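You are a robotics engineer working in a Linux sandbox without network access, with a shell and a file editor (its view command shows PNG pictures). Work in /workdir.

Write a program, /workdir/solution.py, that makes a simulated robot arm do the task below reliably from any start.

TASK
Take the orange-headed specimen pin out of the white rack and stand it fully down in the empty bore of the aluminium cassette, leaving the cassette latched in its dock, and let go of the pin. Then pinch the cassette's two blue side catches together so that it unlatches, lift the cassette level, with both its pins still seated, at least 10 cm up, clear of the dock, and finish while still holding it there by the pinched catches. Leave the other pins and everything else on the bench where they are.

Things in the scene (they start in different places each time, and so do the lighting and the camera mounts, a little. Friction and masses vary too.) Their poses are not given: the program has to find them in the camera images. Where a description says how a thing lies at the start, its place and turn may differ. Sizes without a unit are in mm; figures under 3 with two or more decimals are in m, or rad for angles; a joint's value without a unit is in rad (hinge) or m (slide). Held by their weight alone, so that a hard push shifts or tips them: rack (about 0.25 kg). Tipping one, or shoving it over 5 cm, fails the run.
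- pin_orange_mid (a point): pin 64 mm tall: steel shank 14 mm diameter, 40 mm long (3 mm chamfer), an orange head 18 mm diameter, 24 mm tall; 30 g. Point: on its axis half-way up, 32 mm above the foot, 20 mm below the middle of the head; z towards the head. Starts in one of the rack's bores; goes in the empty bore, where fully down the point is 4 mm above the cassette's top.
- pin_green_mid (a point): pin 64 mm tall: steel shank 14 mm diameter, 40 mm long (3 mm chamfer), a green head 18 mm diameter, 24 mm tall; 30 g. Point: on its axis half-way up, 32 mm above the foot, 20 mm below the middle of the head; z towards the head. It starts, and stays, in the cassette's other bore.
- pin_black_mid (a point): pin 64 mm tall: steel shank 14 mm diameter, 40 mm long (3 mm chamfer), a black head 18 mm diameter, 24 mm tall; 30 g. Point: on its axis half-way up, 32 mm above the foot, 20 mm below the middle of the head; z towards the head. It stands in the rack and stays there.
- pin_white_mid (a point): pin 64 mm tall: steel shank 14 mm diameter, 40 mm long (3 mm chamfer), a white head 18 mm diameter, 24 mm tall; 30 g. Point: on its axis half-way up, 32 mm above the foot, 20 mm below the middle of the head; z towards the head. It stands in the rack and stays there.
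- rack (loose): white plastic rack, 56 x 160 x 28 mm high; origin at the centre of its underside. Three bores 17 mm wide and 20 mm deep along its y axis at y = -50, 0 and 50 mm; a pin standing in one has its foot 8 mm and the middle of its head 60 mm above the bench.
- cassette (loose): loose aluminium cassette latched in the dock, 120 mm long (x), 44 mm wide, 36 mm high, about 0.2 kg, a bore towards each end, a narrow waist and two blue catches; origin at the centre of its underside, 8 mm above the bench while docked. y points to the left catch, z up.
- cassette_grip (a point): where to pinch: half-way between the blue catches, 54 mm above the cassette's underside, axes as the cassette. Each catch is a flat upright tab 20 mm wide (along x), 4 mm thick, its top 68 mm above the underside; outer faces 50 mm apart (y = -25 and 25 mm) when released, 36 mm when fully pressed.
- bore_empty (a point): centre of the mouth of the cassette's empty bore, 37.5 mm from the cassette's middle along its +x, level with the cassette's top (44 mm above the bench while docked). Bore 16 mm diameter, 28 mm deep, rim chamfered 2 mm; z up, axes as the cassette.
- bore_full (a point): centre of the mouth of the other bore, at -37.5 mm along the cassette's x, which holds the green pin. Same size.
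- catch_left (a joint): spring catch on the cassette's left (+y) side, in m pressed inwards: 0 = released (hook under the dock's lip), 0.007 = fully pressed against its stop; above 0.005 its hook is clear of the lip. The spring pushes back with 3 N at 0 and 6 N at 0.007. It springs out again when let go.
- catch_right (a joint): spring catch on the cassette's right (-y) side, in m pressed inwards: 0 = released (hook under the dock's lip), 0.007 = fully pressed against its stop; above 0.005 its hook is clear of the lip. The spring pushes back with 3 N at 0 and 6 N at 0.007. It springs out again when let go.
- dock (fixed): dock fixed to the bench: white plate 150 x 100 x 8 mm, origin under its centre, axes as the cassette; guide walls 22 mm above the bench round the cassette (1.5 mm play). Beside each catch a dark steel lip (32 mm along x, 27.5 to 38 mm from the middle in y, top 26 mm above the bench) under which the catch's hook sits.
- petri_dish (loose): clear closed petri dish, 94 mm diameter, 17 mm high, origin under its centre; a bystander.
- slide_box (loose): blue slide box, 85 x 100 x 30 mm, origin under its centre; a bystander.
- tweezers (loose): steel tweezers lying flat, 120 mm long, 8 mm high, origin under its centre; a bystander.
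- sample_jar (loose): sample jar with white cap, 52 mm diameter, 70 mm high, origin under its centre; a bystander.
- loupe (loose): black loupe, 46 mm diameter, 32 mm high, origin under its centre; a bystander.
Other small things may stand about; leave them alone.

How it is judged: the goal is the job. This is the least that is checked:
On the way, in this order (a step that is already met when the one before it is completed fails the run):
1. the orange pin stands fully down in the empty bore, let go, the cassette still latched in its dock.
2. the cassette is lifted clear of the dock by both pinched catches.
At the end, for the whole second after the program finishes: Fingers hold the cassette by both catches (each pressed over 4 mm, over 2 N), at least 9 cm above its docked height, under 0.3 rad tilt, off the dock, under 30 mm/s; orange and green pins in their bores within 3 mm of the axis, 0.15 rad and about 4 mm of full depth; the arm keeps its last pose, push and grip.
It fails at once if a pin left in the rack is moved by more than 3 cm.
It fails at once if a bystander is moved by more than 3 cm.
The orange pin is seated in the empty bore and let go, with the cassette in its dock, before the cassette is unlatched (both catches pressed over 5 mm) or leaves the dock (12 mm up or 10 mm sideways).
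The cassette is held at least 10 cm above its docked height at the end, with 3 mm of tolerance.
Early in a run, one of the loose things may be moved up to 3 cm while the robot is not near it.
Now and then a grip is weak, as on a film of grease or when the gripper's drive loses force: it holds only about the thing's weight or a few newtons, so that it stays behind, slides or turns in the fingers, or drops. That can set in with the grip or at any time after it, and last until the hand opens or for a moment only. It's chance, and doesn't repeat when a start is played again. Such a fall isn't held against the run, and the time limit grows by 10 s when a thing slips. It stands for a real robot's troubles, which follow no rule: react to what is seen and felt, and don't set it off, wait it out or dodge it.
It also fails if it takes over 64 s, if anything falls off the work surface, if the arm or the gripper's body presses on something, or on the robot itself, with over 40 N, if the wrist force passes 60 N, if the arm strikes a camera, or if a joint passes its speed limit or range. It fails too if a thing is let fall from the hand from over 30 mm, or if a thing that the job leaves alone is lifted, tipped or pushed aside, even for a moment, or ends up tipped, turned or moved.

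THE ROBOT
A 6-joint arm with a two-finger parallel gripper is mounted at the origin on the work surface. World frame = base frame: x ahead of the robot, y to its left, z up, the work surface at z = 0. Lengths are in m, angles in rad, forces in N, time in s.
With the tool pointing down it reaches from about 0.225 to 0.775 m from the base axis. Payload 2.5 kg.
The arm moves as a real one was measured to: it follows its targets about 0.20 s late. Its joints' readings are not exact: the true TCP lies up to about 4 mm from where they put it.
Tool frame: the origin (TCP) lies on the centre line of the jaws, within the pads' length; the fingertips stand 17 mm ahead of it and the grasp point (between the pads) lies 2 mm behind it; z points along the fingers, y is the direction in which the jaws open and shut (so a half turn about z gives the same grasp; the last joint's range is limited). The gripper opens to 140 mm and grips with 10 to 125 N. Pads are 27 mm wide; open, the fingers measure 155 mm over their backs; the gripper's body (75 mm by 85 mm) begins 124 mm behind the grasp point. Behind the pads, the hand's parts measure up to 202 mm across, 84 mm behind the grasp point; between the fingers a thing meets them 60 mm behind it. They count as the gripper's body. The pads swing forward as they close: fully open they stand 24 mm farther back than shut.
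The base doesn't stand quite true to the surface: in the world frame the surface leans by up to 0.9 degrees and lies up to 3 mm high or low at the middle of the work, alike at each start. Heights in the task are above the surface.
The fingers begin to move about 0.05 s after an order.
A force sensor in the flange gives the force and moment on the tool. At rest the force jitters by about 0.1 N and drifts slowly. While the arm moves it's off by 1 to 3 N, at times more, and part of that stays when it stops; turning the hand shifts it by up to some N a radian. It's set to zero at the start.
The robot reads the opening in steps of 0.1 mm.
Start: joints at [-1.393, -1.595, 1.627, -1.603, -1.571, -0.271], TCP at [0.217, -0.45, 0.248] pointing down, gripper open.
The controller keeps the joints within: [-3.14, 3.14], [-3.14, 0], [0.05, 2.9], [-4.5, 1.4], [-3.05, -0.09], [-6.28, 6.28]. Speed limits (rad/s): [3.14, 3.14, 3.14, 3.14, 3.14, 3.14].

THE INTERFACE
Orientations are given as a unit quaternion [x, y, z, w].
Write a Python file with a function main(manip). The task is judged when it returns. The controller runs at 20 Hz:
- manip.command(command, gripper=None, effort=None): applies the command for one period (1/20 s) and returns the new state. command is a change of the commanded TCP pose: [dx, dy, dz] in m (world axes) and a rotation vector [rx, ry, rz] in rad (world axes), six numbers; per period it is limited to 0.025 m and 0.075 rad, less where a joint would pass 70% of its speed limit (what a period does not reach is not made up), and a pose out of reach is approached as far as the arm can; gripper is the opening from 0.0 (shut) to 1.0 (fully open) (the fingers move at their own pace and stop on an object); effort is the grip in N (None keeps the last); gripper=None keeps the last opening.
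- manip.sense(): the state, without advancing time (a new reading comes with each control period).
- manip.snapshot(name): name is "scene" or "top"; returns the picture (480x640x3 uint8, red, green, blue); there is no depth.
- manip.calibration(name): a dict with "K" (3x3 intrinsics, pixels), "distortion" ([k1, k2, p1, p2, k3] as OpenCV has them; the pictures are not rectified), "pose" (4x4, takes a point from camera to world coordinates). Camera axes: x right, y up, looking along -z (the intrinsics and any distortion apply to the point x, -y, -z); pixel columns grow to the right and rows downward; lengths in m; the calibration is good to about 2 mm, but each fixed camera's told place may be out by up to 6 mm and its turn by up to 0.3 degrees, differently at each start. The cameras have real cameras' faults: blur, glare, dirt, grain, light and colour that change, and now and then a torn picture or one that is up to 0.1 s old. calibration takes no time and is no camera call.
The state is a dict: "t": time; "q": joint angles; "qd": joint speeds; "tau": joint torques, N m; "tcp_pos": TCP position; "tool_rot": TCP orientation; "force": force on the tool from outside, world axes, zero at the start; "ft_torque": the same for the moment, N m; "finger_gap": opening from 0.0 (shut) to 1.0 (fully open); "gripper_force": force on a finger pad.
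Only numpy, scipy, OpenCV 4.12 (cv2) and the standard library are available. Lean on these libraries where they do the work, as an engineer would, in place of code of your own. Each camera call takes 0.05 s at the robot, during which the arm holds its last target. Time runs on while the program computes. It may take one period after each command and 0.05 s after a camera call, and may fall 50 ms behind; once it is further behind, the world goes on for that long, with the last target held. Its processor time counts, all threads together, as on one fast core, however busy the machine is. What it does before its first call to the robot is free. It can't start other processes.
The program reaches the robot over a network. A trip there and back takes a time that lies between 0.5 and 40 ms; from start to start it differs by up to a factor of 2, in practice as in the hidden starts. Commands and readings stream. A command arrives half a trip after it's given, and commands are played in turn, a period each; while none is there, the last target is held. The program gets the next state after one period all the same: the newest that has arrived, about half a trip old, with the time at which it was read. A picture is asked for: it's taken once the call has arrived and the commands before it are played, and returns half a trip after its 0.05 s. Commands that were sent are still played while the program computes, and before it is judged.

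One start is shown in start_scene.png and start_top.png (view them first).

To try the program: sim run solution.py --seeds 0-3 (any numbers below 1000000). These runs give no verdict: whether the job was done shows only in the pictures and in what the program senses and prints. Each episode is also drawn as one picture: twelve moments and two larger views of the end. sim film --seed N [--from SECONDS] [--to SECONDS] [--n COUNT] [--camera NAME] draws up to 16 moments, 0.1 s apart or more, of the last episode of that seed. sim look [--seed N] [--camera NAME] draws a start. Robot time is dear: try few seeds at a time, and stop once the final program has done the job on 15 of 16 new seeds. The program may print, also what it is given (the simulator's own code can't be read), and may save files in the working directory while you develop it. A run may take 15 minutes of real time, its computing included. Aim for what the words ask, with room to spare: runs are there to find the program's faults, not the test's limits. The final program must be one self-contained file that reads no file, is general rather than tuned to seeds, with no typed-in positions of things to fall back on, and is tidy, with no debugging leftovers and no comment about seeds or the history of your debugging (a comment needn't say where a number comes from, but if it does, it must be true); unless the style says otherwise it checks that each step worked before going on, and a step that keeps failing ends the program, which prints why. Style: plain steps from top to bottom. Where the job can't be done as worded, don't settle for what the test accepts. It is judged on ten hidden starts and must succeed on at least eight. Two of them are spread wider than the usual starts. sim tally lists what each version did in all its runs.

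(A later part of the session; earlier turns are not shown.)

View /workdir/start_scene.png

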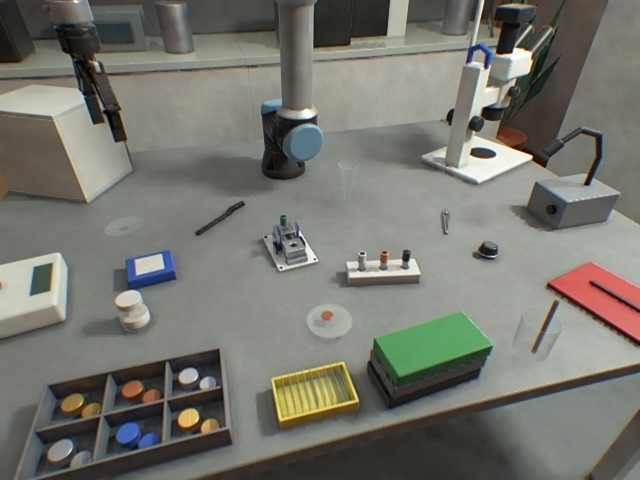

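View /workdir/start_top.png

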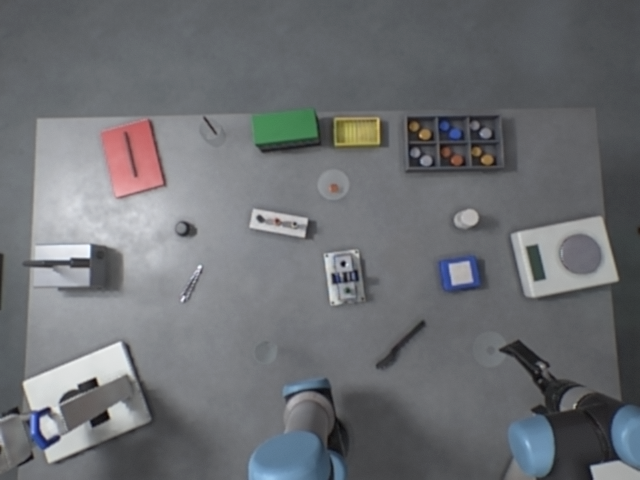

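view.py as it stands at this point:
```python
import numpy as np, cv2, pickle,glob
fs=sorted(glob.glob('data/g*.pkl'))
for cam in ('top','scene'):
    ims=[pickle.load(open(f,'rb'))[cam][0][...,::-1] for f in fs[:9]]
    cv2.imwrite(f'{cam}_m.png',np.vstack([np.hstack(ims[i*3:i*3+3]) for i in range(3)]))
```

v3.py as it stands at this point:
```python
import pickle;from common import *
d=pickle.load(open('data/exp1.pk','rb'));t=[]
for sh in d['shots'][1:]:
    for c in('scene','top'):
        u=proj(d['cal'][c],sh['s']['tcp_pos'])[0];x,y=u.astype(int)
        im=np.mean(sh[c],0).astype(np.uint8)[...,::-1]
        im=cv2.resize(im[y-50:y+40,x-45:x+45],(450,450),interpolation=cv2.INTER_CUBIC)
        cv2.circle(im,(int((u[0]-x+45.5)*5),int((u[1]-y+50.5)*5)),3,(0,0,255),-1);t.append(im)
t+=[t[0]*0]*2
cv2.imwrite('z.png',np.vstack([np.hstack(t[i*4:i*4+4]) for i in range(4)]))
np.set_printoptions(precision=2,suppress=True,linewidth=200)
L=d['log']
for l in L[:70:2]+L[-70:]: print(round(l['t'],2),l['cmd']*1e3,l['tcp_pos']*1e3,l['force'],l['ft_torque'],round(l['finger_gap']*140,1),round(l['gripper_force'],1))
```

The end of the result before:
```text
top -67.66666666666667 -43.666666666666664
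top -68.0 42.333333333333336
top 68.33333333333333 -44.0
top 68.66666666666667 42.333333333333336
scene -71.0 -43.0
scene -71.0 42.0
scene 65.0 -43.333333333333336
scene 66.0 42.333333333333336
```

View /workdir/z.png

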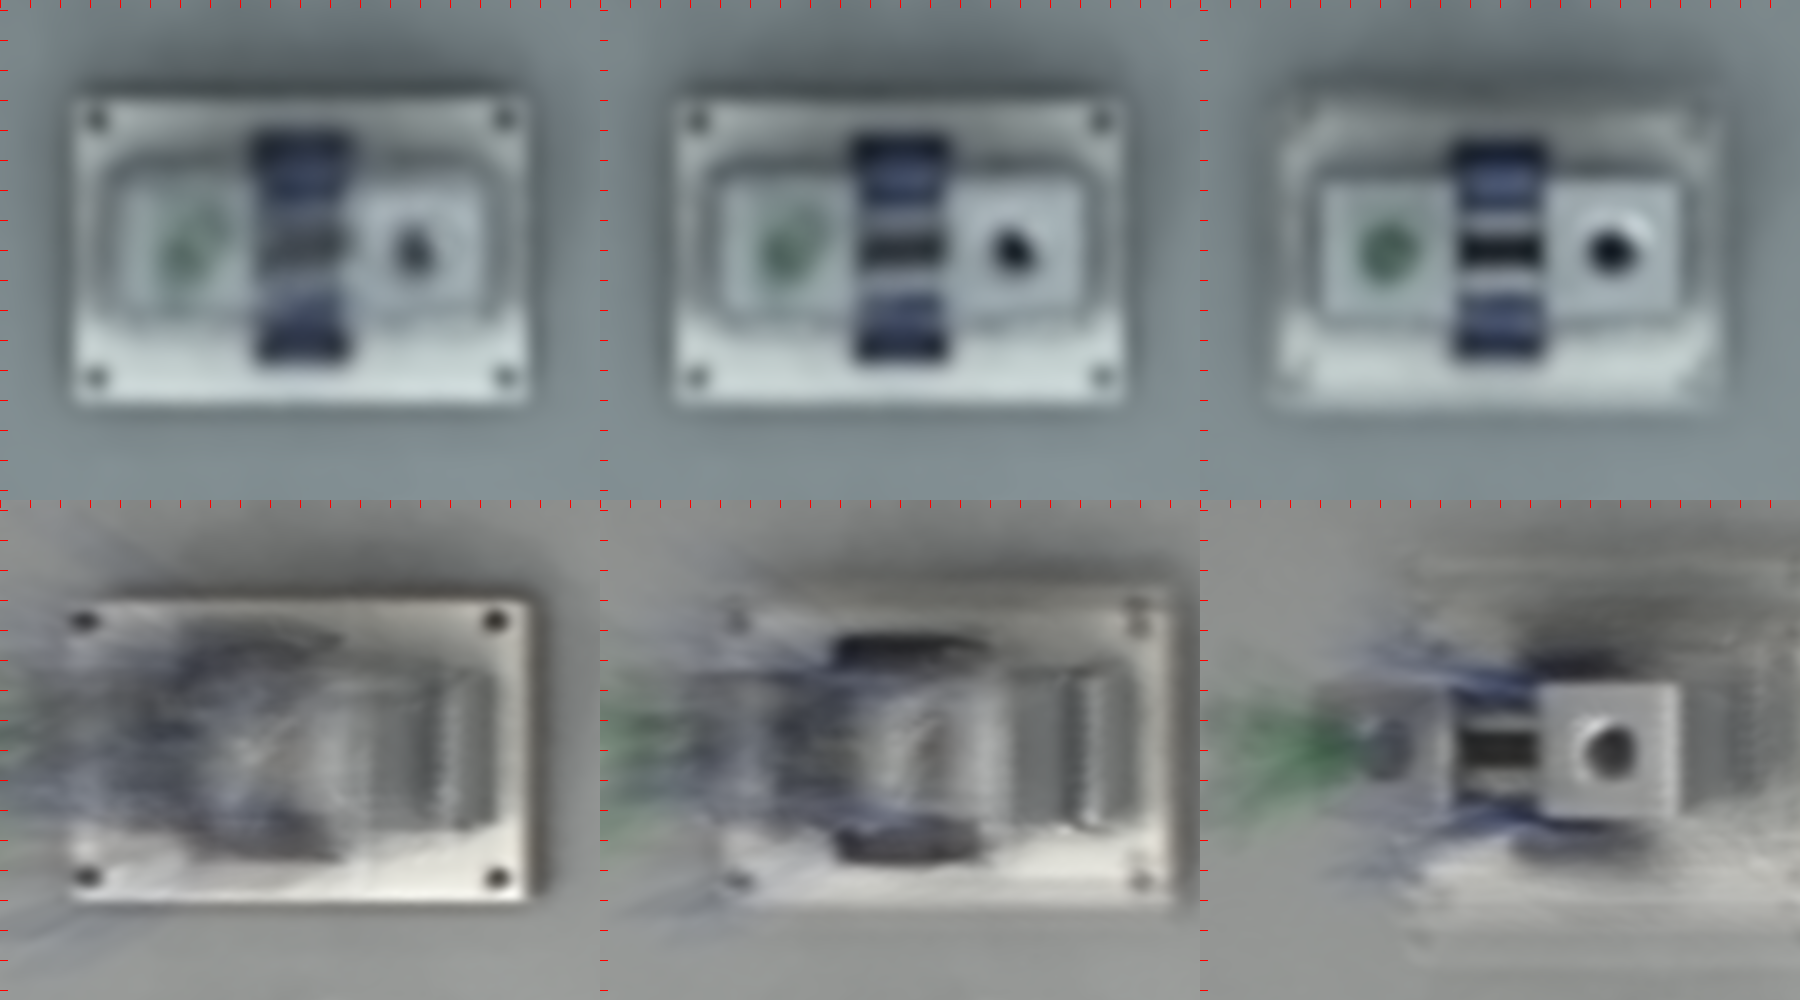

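```bash
cd /workdir; cat > part_vision.py <<'E'
"""Move the orange pin from the rack into the cassette, then unlatch and lift the cassette.

Things are found by fitting small solid models to the pictures of both cameras. The
cameras are first trued against the robot's own fingertips, so that what they measure
is in the arm's coordinates. The last millimetres of each contact are left to touch.
"""
from collections import namedtuple

import cv2
import numpy as np
from scipy.optimize import least_squares
from scipy.spatial.transform import Rotation

cv2.setNumThreads(1)

MM = 1e-3
PERIOD = 0.05
UP = np.array([0.0, 0.0, 1.0])
JAWS = 140 * MM                                 # full opening
TIP = 17 * MM                                   # fingertips ahead of the TCP
SHANK, HEAD_MID = 40 * MM, 52 * MM              # above a pin's foot
RACK_FEET = np.array([[0, y, 8] for y in (-50, 0, 50)]) * MM
BORE_DEPTH = 28 * MM
# Points of the cassette, from the middle of the dock's underside:
EMPTY_FOOT = np.array([37.5, 0, 16]) * MM
GREEN_FOOT = np.array([-37.5, 0, 16]) * MM
PINCH_TIPS = np.array([0, 0, 48]) * MM          # where the fingertips go for the pinch
CARRY = 105 * MM                                # above this nothing stands in the work area
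LIFT = 125 * MM


class Failure(Exception):
    """A step that could not be done."""


class Pose(namedtuple("Pose", "pos rot")):
    def at(self, point):
        return self.pos + self.rot.apply(point)

    def moved(self, shift=(0, 0, 0), spin=(0, 0, 0)):
        """This pose shifted and turned about its own axes."""
        return Pose(self.at(shift), self.rot * Rotation.from_rotvec(spin))

    @property
    def yaw(self):
        return bearing(self.rot.apply([1, 0, 0]))


def turn(yaw):
    return Rotation.from_euler("z", yaw)


def bearing(vector):
    return np.arctan2(vector[1], vector[0])


def length(vector):
    return float(np.linalg.norm(vector))


# ---------------------------------------------------------------- solid models (sizes in mm)

# Solids are drawn layer by layer, and within a layer from far to near.
Solid = namedtuple("Solid", "points colour layer")
BENCH, WHITE, METAL, STEEL, DARK = (125,) * 3, (205,) * 3, (140,) * 3, (85,) * 3, (35,) * 3
BLUE, GREEN, ORANGE = (50, 60, 125), (35, 120, 50), (200, 95, 45)


def prism(outline, z0, z1, colour, layer):
    points = [(x, y, z) for z in (z0, z1) for x, y in outline]
    return Solid(np.array(points) * MM, colour, layer)


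def box(x, y, size_x, size_y, *rest):
    corners = np.array([[-1, -1], [1, -1], [1, 1], [-1, 1]]) / 2
    return prism(corners * [size_x, size_y] + [x, y], *rest)


def rod(x, y, diameter, *rest):
    a = np.arange(16) * np.pi / 8
    return prism(np.c_[np.cos(a), np.sin(a)] * diameter / 2 + [x, y], *rest)


def pin_solids(x, y, foot, sunk, colour, layer):
    return [rod(x, y, 14, foot + sunk, foot + 40, STEEL, layer),
            rod(x, y, 18, foot + 40, foot + 64, colour, layer + 1),
            rod(x, y, 11, foot + 64, foot + 64, DARK, layer + 2)]


def rack_solids(orange_bore=None):
    solids = [box(0, 0, 56, 160, 0, 28, WHITE, 0)]
    for bore, y in enumerate((-50, 0, 50)):
        solids += [rod(0, y, 17, 28, 28, STEEL, 1)]
        solids += pin_solids(0, y, 8, 20, ORANGE if bore == orange_bore else STEEL, 2)
    return solids


def placed(solids, pose):
    matrix = pose.rot.as_matrix()
    return [s._replace(points=s.points @ matrix.T + pose.pos) for s in solids]


BOTH = (-1, 1)
PIN = pin_solids(0, 0, 0, 1, ORANGE, 1)
CASSETTE = ([box(0, 0, 30, 44, 22, 23, BLUE, 3), box(0, 0, 30, 26, 23, 44, METAL, 4),
             box(0, 0, 28, 12, 44, 44, DARK, 5)]
            + [box(i * 37.5, 0, 45, 44, 22, 44, METAL, 4) for i in BOTH]
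            + [rod(i * 37.5, 0, 18, 44, 44, DARK, 5) for i in BOTH]
            + [box(0, j * 23, 20, 4, 22, 44, BLUE, 4) for j in BOTH]
            + [box(0, j * 23, 20, 4, 44, 76, BLUE, 7) for j in BOTH]
            + pin_solids(-37.5, 0, 16, 28, GREEN, 6))
DOCK = ([box(0, 0, 150, 100, 0, 8, WHITE, 0), box(0, 0, 130, 54, 8, 22, METAL, 2)]
        + [rod(i * 68, j * 43, 7, 8, 10, DARK, 1) for i in BOTH for j in BOTH]
        + [box(0, j * 32.75, 32, 10.5, 8, 26, DARK, 2) for j in BOTH]
        + CASSETTE)
SHUT_FINGERS = [box(0, 0, 27, 15, -48, 17, DARK, 0)]


# ---------------------------------------------------------------- cameras and model fitting

class Camera:
    """A fixed camera, whose told mount is trued by sightings of the fingertips."""

    def __init__(self, calibration):
        self.K = np.asarray(calibration["K"], float)
        self.distortion = np.asarray(calibration["distortion"], float)
        pose = np.asarray(calibration["pose"], float)
        self.told = self.origin, self.axes = pose[:3, 3], pose[:3, :3] * [1, -1, -1]
        self.sightings = []

    def project(self, points):
        # Not cv2.projectPoints: that also builds Jacobians, too slow for whole grids.
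        local = (np.asarray(points) - self.origin) @ self.axes
        xy = local[..., :2] / local[..., 2:]
        r2 = (xy ** 2).sum(-1, keepdims=True)
        k1, k2, p1, p2, k3 = self.distortion
        xy = xy * (1 + r2 * (k1 + r2 * (k2 + r2 * k3)) + 2 * xy @ [[p2], [p1]]) + r2 * [p2, p1]
        return xy * np.diag(self.K)[:2] + self.K[:2, 2]

    def add_sighting(self, point, pixel):
        self.sightings.append((point, pixel))
        points, pixels = map(np.array, zip(*self.sightings))

        def misfit(x):
            self.origin = self.told[0] + x[:3] * 4 * MM
            self.axes = Rotation.from_rotvec(x[3:] * 0.003).as_matrix() @ self.told[1]
            return np.r_[(self.project(points) - pixels).ravel() / 0.2, x]

        misfit(least_squares(misfit, np.zeros(6)).x)


View = namedtuple("View", "camera image")


def detail(image, width):
    """Band-pass filter: keeps edges, drops grain and uneven light."""
    return cv2.GaussianBlur(image, (0, 0), 0.6) - cv2.GaussianBlur(image, (0, 0), width)


class Window:
    """The part of a picture round some world points, and a renderer for it."""
    FINE = 4

    def __init__(self, view, points):
        self.view = view
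        pixels = view.camera.project(points)
        limit = np.array(view.image.shape[1::-1])
        self.corner = np.clip(np.floor(pixels.min(0)).astype(int) - 7, 0, limit - 15)
        self.size = np.clip(np.ceil(pixels.max(0)).astype(int) + 8, 15, limit) - self.corner
        self.seen = self.crop(0)
        mask = np.zeros(self.size[::-1], np.uint8)
        cv2.fillConvexPoly(mask, cv2.convexHull(np.int32((pixels - self.corner).round())), 1)
        self.mask = cv2.dilate(mask, np.ones((9, 9))) > 0

    def crop(self, margin):
        return cv2.getRectSubPix(self.view.image, tuple(self.size + 2 * margin),
                                 tuple(self.corner + (self.size - 1) / 2))

    def faces(self, solids):
        """Oversampled map of the visible faces: 0 is background, solid i has 6i+1..6i+6."""
        camera = self.view.camera
        faces = np.zeros(self.size[::-1] * self.FINE, np.uint8)
        pixels = camera.project(np.vstack([s.points for s in solids]))
        pixels = np.int32(((pixels - self.corner + 0.5) * self.FINE - 0.5) * 16)
        pixels = np.split(pixels, np.cumsum([len(s.points) for s in solids]))
        order = [(s.layer, -length(s.points.mean(0) - camera.origin)) for s in solids]
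        for i in sorted(range(len(solids)), key=order.__getitem__):
            outline, n = pixels[i], len(pixels[i]) // 2
            cv2.fillConvexPoly(faces, cv2.convexHull(outline), 6 * i + 1, shift=4)
            flats = [outline[n:]]
            if n == 4:
                flats += [outline[[k, (k + 1) % 4, (k + 1) % 4 + 4, k + 4]] for k in range(4)]
            for k, flat in enumerate(flats):
                if cv2.contourArea(flat, True) < 0:
                    cv2.fillConvexPoly(faces, flat, 6 * i + k + 2, shift=4)
        return faces

    def paint(self, faces, colours):
        table = np.zeros((256, 1, 3), np.float32)
        table[:len(colours), 0] = colours
        fine = cv2.LUT(cv2.merge([faces] * 3), table)
        return cv2.GaussianBlur(cv2.resize(fine, tuple(self.size), interpolation=cv2.INTER_AREA),
                                (0, 0), 0.7)

    def match(self, solids, reach):
        """Pixel shift within reach at which the solids, in their usual colours, match best."""
        colours = np.vstack([BENCH] + [[s.colour] * 6 for s in solids])
        model = detail(self.paint(self.faces(solids), colours), 4)
        scores = cv2.matchTemplate(detail(self.crop(reach), 4), model, cv2.TM_CCOEFF_NORMED,
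                                   mask=np.uint8(self.mask))
        _, score, _, place = cv2.minMaxLoc(np.nan_to_num(scores, posinf=0, neginf=0))
        return np.array(place) - reach, score

    def linearise(self, model, x, width):
        """Jacobian, residual and explained share at x; each face takes its best colour."""
        faces = self.faces(model(x))
        used = np.flatnonzero(np.bincount(faces.ravel()))
        cover = [cv2.resize(np.float32(faces == f), tuple(self.size), interpolation=cv2.INTER_AREA)
                 for f in used]
        basis = np.stack([detail(cv2.GaussianBlur(c, (0, 0), 0.7), width)[self.mask]
                          for c in cover], 1)
        solve = np.linalg.solve(basis.T @ basis + 0.02 * np.eye(len(used)), basis.T)
        seen = detail(self.seen, width)[self.mask]
        colours = np.zeros((256, 3))
        colours[used] = solve @ seen
        residual = seen - basis @ colours[used]
        columns = []
        for d in np.eye(len(x)):
            plus, minus = (self.paint(self.faces(model(x + s * d)), colours) for s in (1, -1))
            slope = detail(plus - minus, width)[self.mask] / 2
            columns.append((slope - basis @ (solve @ slope)).ravel())
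        scale = 5 * residual.std() + 1e-6       # neighbouring pixels' errors are not independent
        share = 1 - (residual ** 2).sum() / ((seen ** 2).sum() + 1e-6)
        return np.stack(columns, 1) / scale, residual.ravel() / scale, share


# A freedom is a small step of a pose in its own axes: shift, then rotation vector.
X, Y, Z, ROLL, PITCH, YAW = np.diag([MM, MM, MM, 0.02, 0.02, 0.02])


def fit(views, solids, pose, freedoms, around=(), focus=None, widths=(4, 4, 2, 2, 2)):
    """Gauss-Newton fit of a model's pose. Returns it and the worst view's explained share."""
    def pose_at(x):
        return pose.moved(*np.split(x @ np.array(freedoms), 2))

    def model(x):
        return placed(solids, pose_at(x)) + list(around)

    focus = np.vstack([s.points for s in solids]) if focus is None else focus
    x = np.zeros(len(freedoms))
    for width in widths:
        windows = [Window(view, pose_at(x).at(focus)) for view in views]
        slopes, residuals, shares = zip(*[w.linearise(model, x, width) for w in windows])
        step = np.linalg.lstsq(np.vstack(slopes + (np.eye(len(x)) / 10,)),
                               np.concatenate(residuals + (-x / 10,)), rcond=None)[0]
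        x += np.clip(step, -4, 4)
    return pose_at(x), min(shares)


def triangulate(views, pixels, guess):
    def misfit(shift):
        errors = [v.camera.project(guess + shift * MM) - p for v, p in zip(views, pixels)]
        return np.r_[np.ravel(errors), shift * [0.001, 0.001, 0.02]]

    return guess + least_squares(misfit, np.zeros(3)).x * MM


def locate(views, solids, pose, reach=8):
    """Pose of a thing that stands level near a guess. One view alone keeps the guessed height."""
    model = placed(solids, pose)
    points = np.vstack([s.points for s in model])
    pixels = [v.camera.project(pose.pos) + Window(v, points).match(model, reach)[0] for v in views]
    pose = Pose(triangulate(views, pixels, pose.pos), pose.rot)
    return fit(views, solids, pose, [X, Y, YAW] + [Z] * (len(views) > 1))


# ---------------------------------------------------------------- finding things

CELL = 2.5 * MM
PLAN = np.stack(np.meshgrid(np.arange(0.2, 0.88, CELL), np.arange(-0.56, 0.56, CELL), [0.025]),
                -1)[:, :, 0]


def plan_candidates(top, solids, count=6):
    """The level poses, up to a half turn, at which a model best matches the top picture."""
    plan = cv2.remap(top.image, np.float32(top.camera.project(PLAN)), None, cv2.INTER_LINEAR,
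                     borderMode=cv2.BORDER_REPLICATE)
    plan = detail(np.log(plan[..., :2].mean(-1) + 20), 8)
    half, yaws, scores = 40, np.arange(24) * np.pi / 24, []
    for yaw in yaws:
        sketch = np.full((2 * half + 1,) * 2, BENCH[0], np.uint8)
        for s in sorted(placed(solids, Pose(np.zeros(3), turn(yaw))), key=lambda s: s.layer):
            outline = cv2.convexHull(np.int32((s.points[:, :2] / CELL + half) * 16))
            cv2.fillConvexPoly(sketch, outline, np.mean(s.colour[:2]), shift=4)
        scores.append(cv2.matchTemplate(plan, detail(np.float32(sketch), 8), cv2.TM_CCOEFF_NORMED))
    scores = np.array(scores)
    best = scores.max(0)
    for _ in range(count):
        _, score, _, (col, row) = cv2.minMaxLoc(best)
        yaw = yaws[scores[:, row, col].argmax()]
        yield score, Pose(PLAN[row + half, col + half] * [1, 1, 0], turn(yaw))
        cv2.circle(best, (col, row), 16, -1, -1)


def tint(image, colour):
    """How strongly orange or green each pixel is; about 0 for greys."""
    r, g, b = cv2.split(cv2.GaussianBlur(image, (0, 0), 1))
    excess = np.minimum(r - g, (r - b) * 0.7) if colour == ORANGE else g - np.maximum(r, b)
    return excess / (np.maximum(r, g) + 20)


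def tint_near(view, point, colour, reach):
    size = 2 * reach + 7
    patch = cv2.getRectSubPix(view.image, (size, size), tuple(view.camera.project(point)))
    return float(tint(patch, colour)[3:-3, 3:-3].max())


def find(name, views, shape, colour, variants):
    """Find a thing by its shape from above and by the coloured pin head that stands in it.

    variants lists (turn, foot of that pin, model). Returns the pose and the variant's index.
    """
    scene, top = views
    options = []
    for score, pose in plan_candidates(top, shape):
        for index, (yaw, foot, _) in enumerate(variants):
            turned = pose.moved(spin=UP * yaw)
            strength = tint_near(scene, turned.at(foot + UP * HEAD_MID), colour, 6)
            if strength > 0.12:
                options.append((score + 0.2 * min(strength, 0.5), turned, index))
    for _, pose, index in sorted(options, key=lambda option: -option[0])[:3]:
        pose, share = locate(views, variants[index][2], pose)
        if share > 0.3:
            return pose, index
    raise Failure(f"cannot find the {name}")


def find_dock(views):
    return find("dock", views, DOCK, GREEN, [(yaw, GREEN_FOOT, DOCK) for yaw in (0, np.pi)])[0]


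def find_rack(views):
    """The rack's pose and the bore that holds the orange pin."""
    variants = [(0, foot, rack_solids(bore)) for bore, foot in enumerate(RACK_FEET)]
    return find("rack with the orange pin", views, rack_solids(), ORANGE, variants)


def clear_spots(views, near, height):
    """Places in the air near a point that have a plain background, best first."""
    busy = [cv2.GaussianBlur(np.abs(detail(v.image.mean(-1), 4)), (0, 0), 9) for v in views]
    spots = PLAN[::8, ::8].reshape(-1, 3) * [1, 1, 0] + UP * height
    radius = np.hypot(*spots.T[:2])
    distance = np.hypot(*(spots - near).T[:2])
    keep = (radius > 0.5) & (radius < 0.68) & (distance < 0.2)
    spots, cost = spots[keep], 12 * distance[keep]
    for view, image in zip(views, busy):
        col, row = np.clip(view.camera.project(spots), 0, [639, 479]).astype(int).T
        cost += image[row, col]
    for _ in range(3):
        spot = spots[cost.argmin()]
        yield spot
        cost += 100 * (np.linalg.norm(spots - spot, axis=1) < 0.04)


def sight_fingertips(view, hand):
    """The pixel at which a camera sees the shut fingertips, or None."""
    focus = box(0, 0, 27, 15, 0, 17, DARK, 0).points
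    tip, across = hand.at(UP * TIP), view.camera.axes.T[:2]
    shift, score = Window(view, hand.at(focus)).match(placed(SHUT_FINGERS, hand), 7)
    guess = hand.pos + shift @ across * length(tip - view.camera.origin) / view.camera.K[0, 0]
    freedoms = [np.r_[hand.rot.inv().apply(axis) * MM, 0, 0, 0] for axis in across]
    seen, share = fit([view], SHUT_FINGERS, Pose(guess, hand.rot), freedoms, focus=focus)
    print("  tip", shift, round(score, 2), round(share, 2), view.camera.project(seen.at(UP * TIP)) - view.camera.project(tip)) #DBG
    return view.camera.project(seen.at(UP * TIP)) if score > 0.5 and share > 0.6 else None

E
cat > t3.py <<'E'
from part_vision import *
import pickle,glob,time
np.set_printoptions(precision=3,suppress=True,linewidth=200)
for k,f in enumerate(sorted(glob.glob('data/g*.pkl'))):
    d=pickle.load(open(f,'rb'))
    V=[View(Camera(d[c+'_cal']),np.mean(d[c][:3],0).astype(np.float32)) for c in('scene','top')]
    t=time.time();D=find_dock(V);t1=time.time();R,b=find_rack(V);t2=time.time()
    print(k,D.pos,round(D.yaw,2),R.pos,round(R.yaw,2),b,round(t1-t,2),round(t2-t1,2),np.array([locate([v],M,P)[1] for M,P in((DOCK,D),(rack_solids(b),R)) for v in V]),np.array([s for s,_ in plan_candidates(V[1],DOCK,2)]+[s for s,_ in plan_candidates(V[1],rack_solids(),2)]),np.array([tint_near(V[0],D.at(GREEN_FOOT+UP*HEAD_MID),GREEN,2)]+[tint_near(V[0],R.at(f+UP*HEAD_MID),ORANGE,2) for f in RACK_FEET]))
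d=pickle.load(open('data/exp1.pk','rb'))
for i in (2,5):
    sh=d['shots'][i]
    for c in('scene','top'):
        sight_fingertips(View(Camera(d['cal'][c]),np.mean(sh[c],0).astype(np.float32)),Pose(sh['s']['tcp_pos'],Rotation.from_quat(sh['s']['tool_rot'])))
d=pickle.load(open('data/g001.pkl','rb'));V=[View(Camera(d[c+'_cal']),0) for c in('scene','top')]
b=triangulate(V[:1],[[261,212]],np.array([.3,0,0.]));print(b,[ (z,V[0].camera.project(b+UP*z)) for z in(.12,.15,.18,.2)])
E
OMP_NUM_THREADS=1 python3 t3.py
```

```text
0 [0.5   0.168 0.011] -0.73 [ 0.478 -0.14   0.015] 0.33 1 0.34 0.18 [0.587 0.697 0.713 0.851] [0.488 0.286 0.708 0.525] [0.256 0.087 0.327 0.008]
1 [ 0.463 -0.295 -0.01 ] 0.41 [ 0.617  0.291 -0.009] -0.01 1 0.32 0.18 [0.579 0.755 0.701 0.758] [0.626 0.283 0.697 0.582] [ 0.334  0.05   0.33  -0.018]
2 [ 0.568 -0.117 -0.001] 0.29 [ 0.535  0.05  -0.   ] 2.5 2 0.32 0.19 [0.728 0.776 0.717 0.833] [0.558 0.279 0.759 0.518] [0.313 0.089 0.002 0.36 ]
3 [0.517 0.224 0.003] -0.67 [ 0.483 -0.212  0.005] 2.7 0 0.3 0.19 [0.612 0.629 0.695 0.868] [0.413 0.312 0.678 0.566] [0.194 0.371 0.085 0.035]
4 [ 0.544 -0.139 -0.001] -0.19 [0.569 0.118 0.   ] 2.9 0 0.28 0.18 [0.769 0.771 0.586 0.79 ] [0.578 0.317 0.71  0.501] [0.347 0.389 0.005 0.002]
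5 [0.502 0.058 0.003] -0.88 [ 0.662 -0.123  0.006] -0.02 0 0.31 0.2 [0.543 0.713 0.74  0.875] [0.671 0.273 0.754 0.585] [0.293 0.376 0.067 0.011]
6 [ 0.481  0.123 -0.003] -0.21 [ 0.508 -0.075 -0.   ] 2.82 2 0.29 0.18 [0.738 0.737 0.754 0.877] [0.498 0.296 0.742 0.556] [0.19  0.019 0.056 0.335]
7 [ 0.438 -0.202  0.006] 0.34 [0.5   0.181 0.008] 0.08 1 0.32 0.2 [0.659 0.791 0.563 0.722] [0.496 0.3   0.624 0.532] [0.36  0.112 0.405 0.065]
8 [ 0.635 -0.109  0.002] -0.17 [0.459 0.268 0.002] 0.31 2 0.34 0.21 [0.676 0.796 0.688 0.755] [0.587 0.262 0.609 0.469] [0.248 0.065 0.012 0.247]
9 [ 0.436  0.141 -0.01 ] -0.05 [ 0.463 -0.155 -0.005] 3.0 1 0.32 0.2 [0.67  0.679 0.661 0.836] [0.52  0.342 0.767 0.562] [0.22  0.04  0.359 0.077]
10 [ 0.557  0.07  -0.002] -0.22 [ 0.524 -0.145 -0.001] 0.39 1 0.31 0.21 [0.734 0.731 0.696 0.847] [0.6   0.293 0.734 0.585] [0.227 0.022 0.371 0.058]
11 [ 0.494  0.059 -0.004] -0.54 [ 0.457 -0.174 -0.001] 2.44 0 0.33 0.23 [0.699 0.733 0.697 0.859] [0.613 0.314 0.698 0.53 ] [0.291 0.4   0.085 0.055]
12 [ 0.621 -0.196 -0.006] -0.38 [ 0.577  0.306 -0.008] 2.66 2 0.35 0.22 [0.713 0.683 0.546 0.783] [0.569 0.326 0.604 0.426] [ 0.285  0.08  -0.003  0.304]
13 [ 0.466 -0.084  0.003] -0.29 [0.548 0.066 0.002] 2.52 1 0.31 0.22 [0.758 0.752 0.749 0.821] [0.536 0.306 0.743 0.548] [ 0.278  0.042  0.318 -0.014]
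14 [ 0.5   -0.169 -0.003] 0.46 [ 0.625  0.072 -0.   ] 0.38 0 0.36 0.23 [0.609 0.704 0.64  0.81 ] [0.576 0.28  0.734 0.5  ] [0.364 0.378 0.033 0.095]
15 [ 0.513  0.239 -0.006] -0.19 [ 0.519 -0.115  0.   ] 0.37 1 0.33 0.23 [0.607 0.758 0.703 0.89 ] [0.501 0.292 0.795 0.575] [0.247 0.06  0.34  0.02 ]
Traceback (most recent call last):
  File "/workdir/t3.py", line 7, in <module>
    t=time.time();D=find_dock(V);t1=time.time();R,b=find_rack(V);t2=time.time()
                    ~~~~~~~~~^^^
  File "/workdir/part_vision.py", line 339, in find_dock
    return find("dock", views, DOCK, GREEN, [(yaw, GREEN_FOOT, DOCK) for yaw in (0, np.pi)])[0]
           ~~~~^^^^^^^^^^^^^^^^^^^^^^^^^^^^^^^^^^^^^^^^^^^^^^^^^^^^^^^^^^^^^^^^^^^^^^^^^^^^^
  File "/workdir/part_vision.py", line 335, in find
    raise Failure(f"cannot find the {name}")
part_vision.Failure: cannot find the dock
```

```bash
cd /workdir; cat > t4.py <<'E'
from part_vision import *
import pickle
d=pickle.load(open('data/g016.pkl','rb'))
V=[View(Camera(d[c+'_cal']),np.mean(d[c][:3],0).astype(np.float32)) for c in('scene','top')]
for s,p in plan_candidates(V[1],DOCK,2): print(s,p.pos,p.yaw,[tint_near(V[0],p.moved(spin=UP*a).at(GREEN_FOOT+UP*HEAD_MID),GREEN,6) for a in (0,np.pi)],[locate(V,DOCK,p.moved(spin=UP*a))[1] for a in (0,np.pi)])
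x,y=V[0].camera.project([.468,-.295,.03]).astype(int)
cv2.imwrite('z.png',np.hstack([d['scene'][0],d['top'][0],cv2.resize(d['scene'][0][y-40:y+40,x-40:x+40],(480,480))])[...,::-1])
E
python3 t4.py; wc -l part_vision.py
```

View /workdir/z.png

```text
0.5492430329322815 [ 0.4675 -0.295   0.    ] 2.748893571891069 [0.007012791465967894, 0.22416813671588898] [np.float64(0.32816865059285616), np.float64(0.25405747151592184)]
0.2693852186203003 [0.3025 0.0025 0.    ] 1.5707963267948963 [0.015207311138510704, 0.014449588023126125] [np.float64(0.14714400039415698), np.float64(0.1380935887814383)]
375 part_vision.py
```

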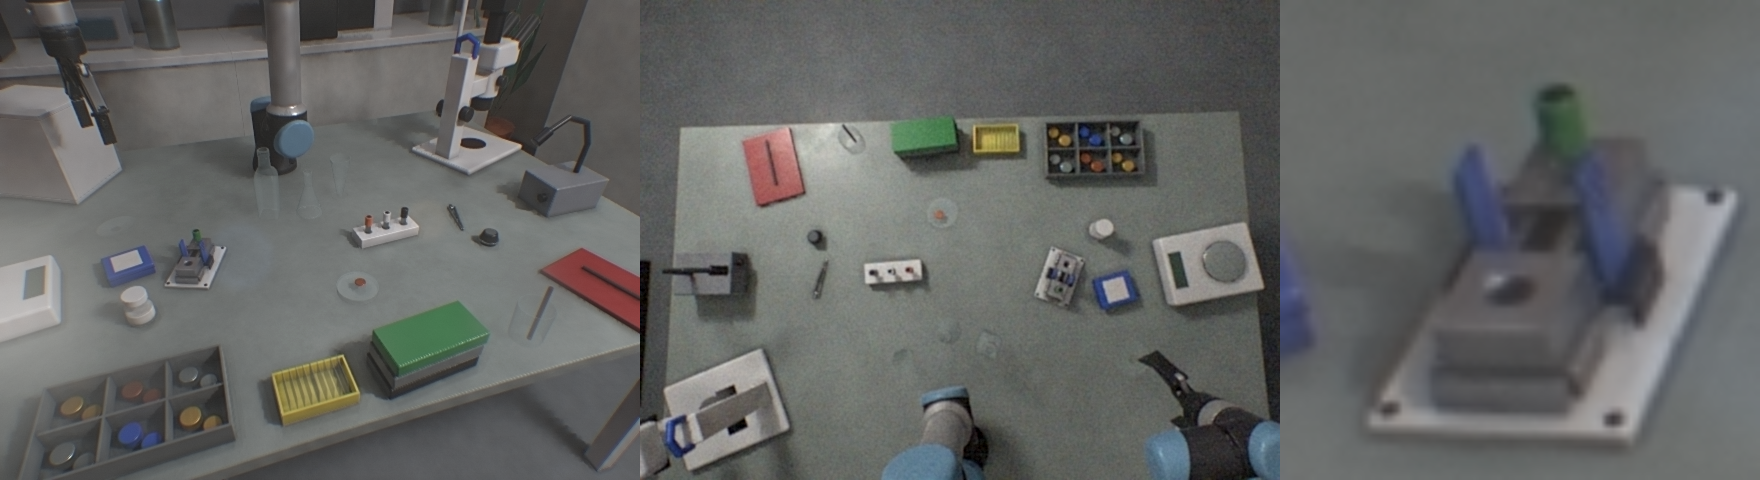

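```bash
cd /workdir; python3 - <<'E'
s=open('part_vision.py').read()
a=s.index("def locate(");b=s.index("# ---------------------------------------------------------------- finding things")
s=s[:a]+'''def locate(views, solids, guess, reach=8):
    """Pose of a thing that stands level near a guess, and the worst view's explained share.

    One view alone keeps the guessed height.
    """
    model = placed(solids, guess)
    points = np.vstack([s.points for s in model])
    middle = UP * 30 * MM
    pixels, spins, shares = [], [], []
    for view in views:
        shift, _ = Window(view, points).match(model, reach)
        pos = triangulate([view], [view.camera.project(guess.pos) + shift], guess.pos)
        pose, share = fit([view], solids, Pose(pos, guess.rot), [X, Y, YAW])
        pixels.append(view.camera.project(pose.pos + middle))
        spins.append(pose.rot)
        shares.append(share)
    pos = triangulate(views, pixels, guess.pos + middle) - middle
    return Pose(pos, Rotation.concatenate(spins).mean()), min(shares)


'''+s[b:]
s=s.replace("if strength > 0.12","if strength > 0.08")
open('part_vision.py','w').write(s)
E
OMP_NUM_THREADS=1 python3 t3.py | tail -11
cat > part_robot.py <<'E'

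# ---------------------------------------------------------------- the arm

def pointing_down(yaw):
    return turn(yaw) * Rotation.from_euler("x", np.pi)


class Robot:
    def __init__(self, manip):
        self.manip = manip
        self.cameras = {name: Camera(manip.calibration(name)) for name in ("scene", "top")}
        self.state = manip.sense()
        self.target = self.hand

    @property
    def hand(self):
        return Pose(np.array(self.state["tcp_pos"]), Rotation.from_quat(self.state["tool_rot"]))

    @property
    def gap(self):
        return self.state["finger_gap"] * JAWS

    def look(self, names=("scene", "top"), count=4):
        """A view per camera: the mean of a few frames, without each pixel's two extremes."""
        views = []
        for name in names:
            frames = np.array([self.manip.snapshot(name) for _ in range(count)])
            total = frames.sum(0, dtype=np.float32) - frames.min(0) - frames.max(0)
            views.append(View(self.cameras[name], total / (count - 2)))
        self.state = self.manip.sense()
        return views

    def step(self, pos, rot=None):
        rot = self.target.rot if rot is None else rot
        change = np.r_[pos - self.target.pos, (rot * self.target.rot.inv()).as_rotvec()]
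        self.state = self.manip.command(change)
        self.target = Pose(pos, rot)

    def set_jaws(self, gap, effort=None):
        self.state = self.manip.command(np.zeros(6), gripper=gap / JAWS, effort=effort)

    def hold(self, periods):
        """Stand still; returns the mean force."""
        forces = []
        for _ in range(periods):
            self.step(self.target.pos)
            forces.append(self.state["force"])
        return np.mean(forces, 0)

    def move(self, pos, rot=None, speed=0.4, stop=None):
        """Straight, eased move. Returns False if stop() ended it early."""
        start = self.target
        spin = np.zeros(3) if rot is None else (rot * start.rot.inv()).as_rotvec()
        distance = length(pos - start.pos)
        seconds = max(1.5 * distance / speed, 1.5 * length(spin) / 1.3, 2 * np.sqrt(distance))
        for u in np.linspace(0, 1, int(seconds / PERIOD) + 2)[1:]:
            u = u * u * (3 - 2 * u)
            self.step(start.pos + u * (pos - start.pos), Rotation.from_rotvec(u * spin) * start.rot)
            if stop and stop():
                return False
        return True

    def settle(self):
        for _ in range(15):
            self.hold(1)
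            if length(self.hand.pos - self.target.pos) < 0.3 * MM:
                return
        # A command that was cut short is not made up, so count on from where the arm is.
        wanted, self.target = self.target, self.hand
        self.move(*wanted)
        self.hold(8)

    def go(self, pos, rot=None, speed=0.4):
        self.move(pos, rot, speed)
        self.settle()

    def nearest(self, rot):
        """rot or its half turn about the fingers, whichever is nearer to the present one."""
        twins = [rot, rot * turn(np.pi)]
        return min(twins, key=lambda r: (r * self.target.rot.inv()).magnitude())

    def give_way(self, force):
        """The small sideways step that eases a sideways force."""
        sideways = force * [1, 1, 0]
        size = length(sideways)
        return sideways / max(size, 1e-6) * np.clip((size - 1.0) * 0.03, 0, 0.3) * MM

    def lower(self, z, speed, zero, limit):
        """Go down to z, giving way sideways. Returns True if stopped by an upward force."""
        while self.target.pos[2] > z + 1e-6:
            force = self.state["force"] - zero
            if force[2] > limit:
                self.step(self.hand.pos + UP * 0.3 * MM)
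                return True
            drop = min(speed * PERIOD, self.target.pos[2] - z)
            self.step(self.target.pos + self.give_way(force) - UP * drop)
        return False

    def grip(self, effort):
        """Shut the jaws gently, let the hand centre itself on what they meet, then grip."""
        zero = self.hold(3)
        self.set_jaws(0, 10)
        for i in range(16):
            if i == 8:
                self.set_jaws(0, effort)
            self.step(self.target.pos + self.give_way(self.state["force"] - zero))


# ---------------------------------------------------------------- the steps

def true_cameras(robot, views, near):
    """Show the shut fingertips to both cameras near a point and true the cameras there."""
    robot.set_jaws(0)
    for spot in clear_spots(views, near, CARRY + 25 * MM):
        lean = turn(bearing(spot)) * Rotation.from_euler("y", -0.6)
        rot = robot.nearest(lean * pointing_down(np.pi / 2))
        if robot.target.pos[2] > 0.2:
            robot.move(np.r_[spot[:2], 0.2], rot)
        robot.go(spot, rot)
        shown = robot.look()
        pixels = [sight_fingertips(view, robot.hand) for view in shown]
        if all(pixel is not None for pixel in pixels):
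            for view, pixel in zip(shown, pixels):
                view.camera.add_sighting(robot.hand.at(UP * TIP), pixel)
            return
    raise Failure("the cameras do not see the fingertips")


def main(manip):
    robot = Robot(manip)
    views = robot.look()
    dock = find_dock(views)
    rack, bore = find_rack(views)
    true_cameras(robot, views, dock.pos)
    true_cameras(robot, views, rack.pos)
    dock, _ = locate(views, DOCK, dock)
    rack, _ = locate(views, rack_solids(bore), rack)
    print("dock", dock.pos, dock.yaw, "rack", rack.pos, rack.yaw, robot.state["t"])
    foot = rack.at(RACK_FEET[bore])
    robot.set_jaws(40 * MM)
    rot = robot.nearest(pointing_down(rack.yaw + np.pi / 2))
    robot.go(np.r_[foot[:2], CARRY + TIP], rot)
    again, share = locate(robot.look(["scene"]), rack_solids(bore), rack, 20)
    print("again", (again.pos - rack.pos) * 1e3, share)
    foot = again.at(RACK_FEET[bore])
    robot.go(foot + UP * (SHANK + TIP))
    MARK("grip")
    robot.grip(20)
    held = robot.hand.pos - foot
    robot.move(robot.target.pos + UP * 0.1)
    MARK("lifted")
    spot = next(clear_spots(views[:1], dock.pos, CARRY + 0.03))
    view_yaw = bearing(robot.cameras["scene"].origin - spot)
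    rot = min([robot.nearest(pointing_down(view_yaw + a)) for a in (-0.7, 0.7)], key=lambda r: (r * robot.target.rot.inv()).magnitude())
    robot.go(np.r_[spot[:2], robot.target.pos[2]], rot)
    MARK("inspect")
    robot.look(["scene"])
    seat = dock.at(EMPTY_FOOT) + UP * (SHANK + TIP)
    robot.move(np.r_[seat[:2], robot.target.pos[2]])
    robot.go(seat + UP * (BORE_DEPTH + 6 * MM))
    zero = robot.hold(3)
    MARK("insert")
    hit = (robot.lower(seat[2] + BORE_DEPTH - 9 * MM, 0.008, zero, 6) or robot.lower(seat[2] + 6 * MM, 0.02, zero, 6) or robot.lower(seat[2] - 5 * MM, 0.005, zero, 4))
    robot.hold(3)
    print("hit", hit, (robot.hand.pos - seat) * 1e3, robot.state["t"])
    robot.look(["scene"])
    robot.set_jaws(34 * MM)
    robot.hold(4)
    robot.move(robot.target.pos + UP * 0.04)
    pinch = dock.at(PINCH_TIPS) + UP * TIP
    robot.set_jaws(68 * MM)
    robot.go(np.r_[pinch[:2], robot.target.pos[2]], robot.nearest(pointing_down(dock.yaw)))
    robot.look(["scene"])
    robot.go(pinch)
    MARK("pinch")
    robot.grip(50)
    print("pinch", (robot.hand.pos - pinch) * 1e3, robot.gap)
    robot.go(robot.target.pos + UP * LIFT, speed=0.1)
    robot.hold(4)
    MARK("end")
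    robot.look(["scene"])
E
cat > devtail.py <<'E'

import pickle,glob,os
np.set_printoptions(precision=4,suppress=True,linewidth=200)
_R=dict(log=[],shots=[],marks=[])
def MARK(n): _R['marks'].append((n,len(_R['log']),len(_R['shots'])))
class _Proxy:
    def __init__(s,m): s.m=m; s.p=m.sense()['tcp_pos'].copy()
    def sense(s): return s.m.sense()
    def calibration(s,n): c=s.m.calibration(n);_R[n]=c;return c
    def snapshot(s,n): i=s.m.snapshot(n);_R['shots'].append((n,i,s.m.sense()));return i
    def command(s,c,gripper=None,effort=None):
        st=s.m.command(c,gripper,effort);s.p=s.p+c[:3];_R['log'].append(dict(st,cmd=s.p,g=gripper,e=effort));return st
_main=main
def main(m):
    try: _main(_Proxy(m))
    finally:
        k=len(glob.glob('/workdir/data/r*.pk'));print('record',k);pickle.dump(_R,open('/workdir/data/r%03d.pk'%k,'wb'))
E
cat part_vision.py part_robot.py devtail.py > dev.py; sim run dev.py --seeds 0-2
```

```text
14 [ 0.5   -0.169 -0.003] 0.46 [0.626 0.072 0.   ] 0.38 0 0.29 0.19 [0.61  0.704 0.638 0.81 ] [0.576 0.28  0.734 0.5  ] [0.364 0.378 0.033 0.094]
15 [ 0.513  0.238 -0.005] -0.19 [ 0.519 -0.115 -0.   ] 0.36 1 0.27 0.2 [0.605 0.756 0.705 0.891] [0.501 0.292 0.795 0.575] [0.249 0.059 0.339 0.02 ]
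16 [ 0.469 -0.29  -0.006] -0.38 [ 0.496  0.186 -0.006] 0.06 0 0.3 0.17 [0.732 0.789 0.647 0.848] [0.549 0.269 0.701 0.549] [0.212 0.302 0.009 0.069]
17 [ 0.452  0.061 -0.01 ] -0.64 [ 0.51  -0.295 -0.006] 2.82 1 0.27 0.18 [0.627 0.775 0.737 0.884] [0.622 0.291 0.608 0.475] [0.274 0.012 0.384 0.138]
18 [ 0.673 -0.108 -0.005] -0.26 [ 0.468  0.283 -0.006] 0.63 1 0.29 0.2 [0.781 0.692 0.758 0.692] [0.645 0.292 0.642 0.481] [0.354 0.073 0.287 0.004]
19 [ 0.432 -0.248  0.007] -1.15 [0.453 0.09  0.007] -0.02 2 0.3 0.18 [0.673 0.809 0.724 0.822] [0.494 0.307 0.801 0.596] [ 0.29  -0.005  0.014  0.343]
  tip [ 0 -5] 0.9 0.82 [ 0.074 -4.352]
  tip [-1 -3] 0.76 0.45 [-1.243 -1.536]
  tip [ 0 -4] 0.91 0.89 [-0.35 -4.28]
  tip [-1 -2] 0.92 0.87 [-1.189 -1.54 ]
[ 0.289 -0.083 -0.   ] [(0.12, array([257.18 , 172.847])), (0.15, array([256.132, 162.19 ])), (0.18, array([255.042, 151.143])), (0.2, array([254.291, 143.551]))]
seed 0: ran (32.13 s, 0.83 s of it while the program computed)
  peaks (forces smoothed over 0.04 s; joint_speed as a share of its limit): {'wrist_N': 35.49, 'joint_speed': 0.45}
  printed:
      tip [ 1 -5] 0.92 0.82 [ 1.1157 -4.8511]
      tip [-2 -2] 0.76 0.48 [-2.2407 -1.5036]
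      tip [ 0 -5] 0.92 0.9 [-0.3994 -4.3779]
      tip [-1 -2] 0.87 0.73 [-1.0319 -1.5526]
      tip [1 0] 0.94 0.94 [ 0.1352 -0.0429]
      tip [0 0] 0.9 0.76 [-0.2572  0.0703]
    dock [ 0.4972  0.169  -0.0035] -0.7251317188997556 rack [ 0.4736 -0.1416 -0.0006] 0.33266748684488634 9.6667
    again [-0.0818  0.3663  0.0004] 0.595244464366413
    hit True [ 0.2309 -0.0901  0.5875] 22.6667
    pinch [-0.5764 -0.8676  1.4832] 0.029203999999999997
    record 3
seed 1: stopped at 8.20 s: the program stopped with an error, or used up its computing time (8.2 s, 0.45 s of it while the program computed)
  peaks (forces smoothed over 0.04 s; joint_speed as a share of its limit): {'wrist_N': 1.09, 'joint_speed': 0.45}
  printed:
    Traceback (most recent call last):
      File "/workdir/dev.py", line 582, in main
        try: _main(_Proxy(m))
             ~~~~~^^^^^^^^^^^
      File "/workdir/dev.py", line 520, in main
        true_cameras(robot, views, dock.pos)
        ~~~~~~~~~~~~^^^^^^^^^^^^^^^^^^^^^^^^
      File "/workdir/dev.py", line 512, in true_cameras
        raise Failure("the cameras do not see the fingertips")
    program.Failure: the cameras do not see the fingertips
      tip [1 1] 0.93 0.85 [0.5472 1.2074]
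      tip [-4  1] 0.78 0.45 [-3.7813  1.5986]
      tip [1 1] 0.84 0.57 [1.2802 1.0451]
      tip [-5  1] 0.66 0.48 [-5.1144  1.639 ]
      tip [1 1] 0.81 0.63 [0.827  0.7626]
      tip [-6  1] 0.58 0.4 [-5.4691  1.2824]
    record 1
seed 2: stopped at 9.02 s: the program stopped with an error, or used up its computing time (9.02 s, 0.45 s of it while the program computed)
  peaks (forces smoothed over 0.04 s; joint_speed as a share of its limit): {'wrist_N': 0.9, 'joint_speed': 0.35}
  printed:
    Traceback (most recent call last):
      File "/workdir/dev.py", line 582, in main
        try: _main(_Proxy(m))
             ~~~~~^^^^^^^^^^^
      File "/workdir/dev.py", line 520, in main
        true_cameras(robot, views, dock.pos)
        ~~~~~~~~~~~~^^^^^^^^^^^^^^^^^^^^^^^^
      File "/workdir/dev.py", line 512, in true_cameras
        raise Failure("the cameras do not see the fingertips")
    program.Failure: the cameras do not see the fingertips
      tip [ 2 -1] 0.85 0.84 [ 2.0697 -1.6687]
      tip [-1 -2] 0.77 0.49 [-0.4408 -2.1717]
      tip [ 2 -1] 0.78 0.88 [ 1.966  -1.5536]
      tip [-1 -2] 0.81 0.52 [-1.3227 -1.7056]
      tip [ 2 -2] 0.89 0.79 [ 2.1275 -1.6808]
      tip [ 0 -3] 0.67 0.43 [-0.0891 -2.5591]
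    record 2
seed 0 drawn, picture: /workdir/pics/film_25_0.png
seed 1 drawn, picture: /workdir/pics/film_25_1.png
seed 2 drawn, picture: /workdir/pics/film_25_2.png
3 run
```

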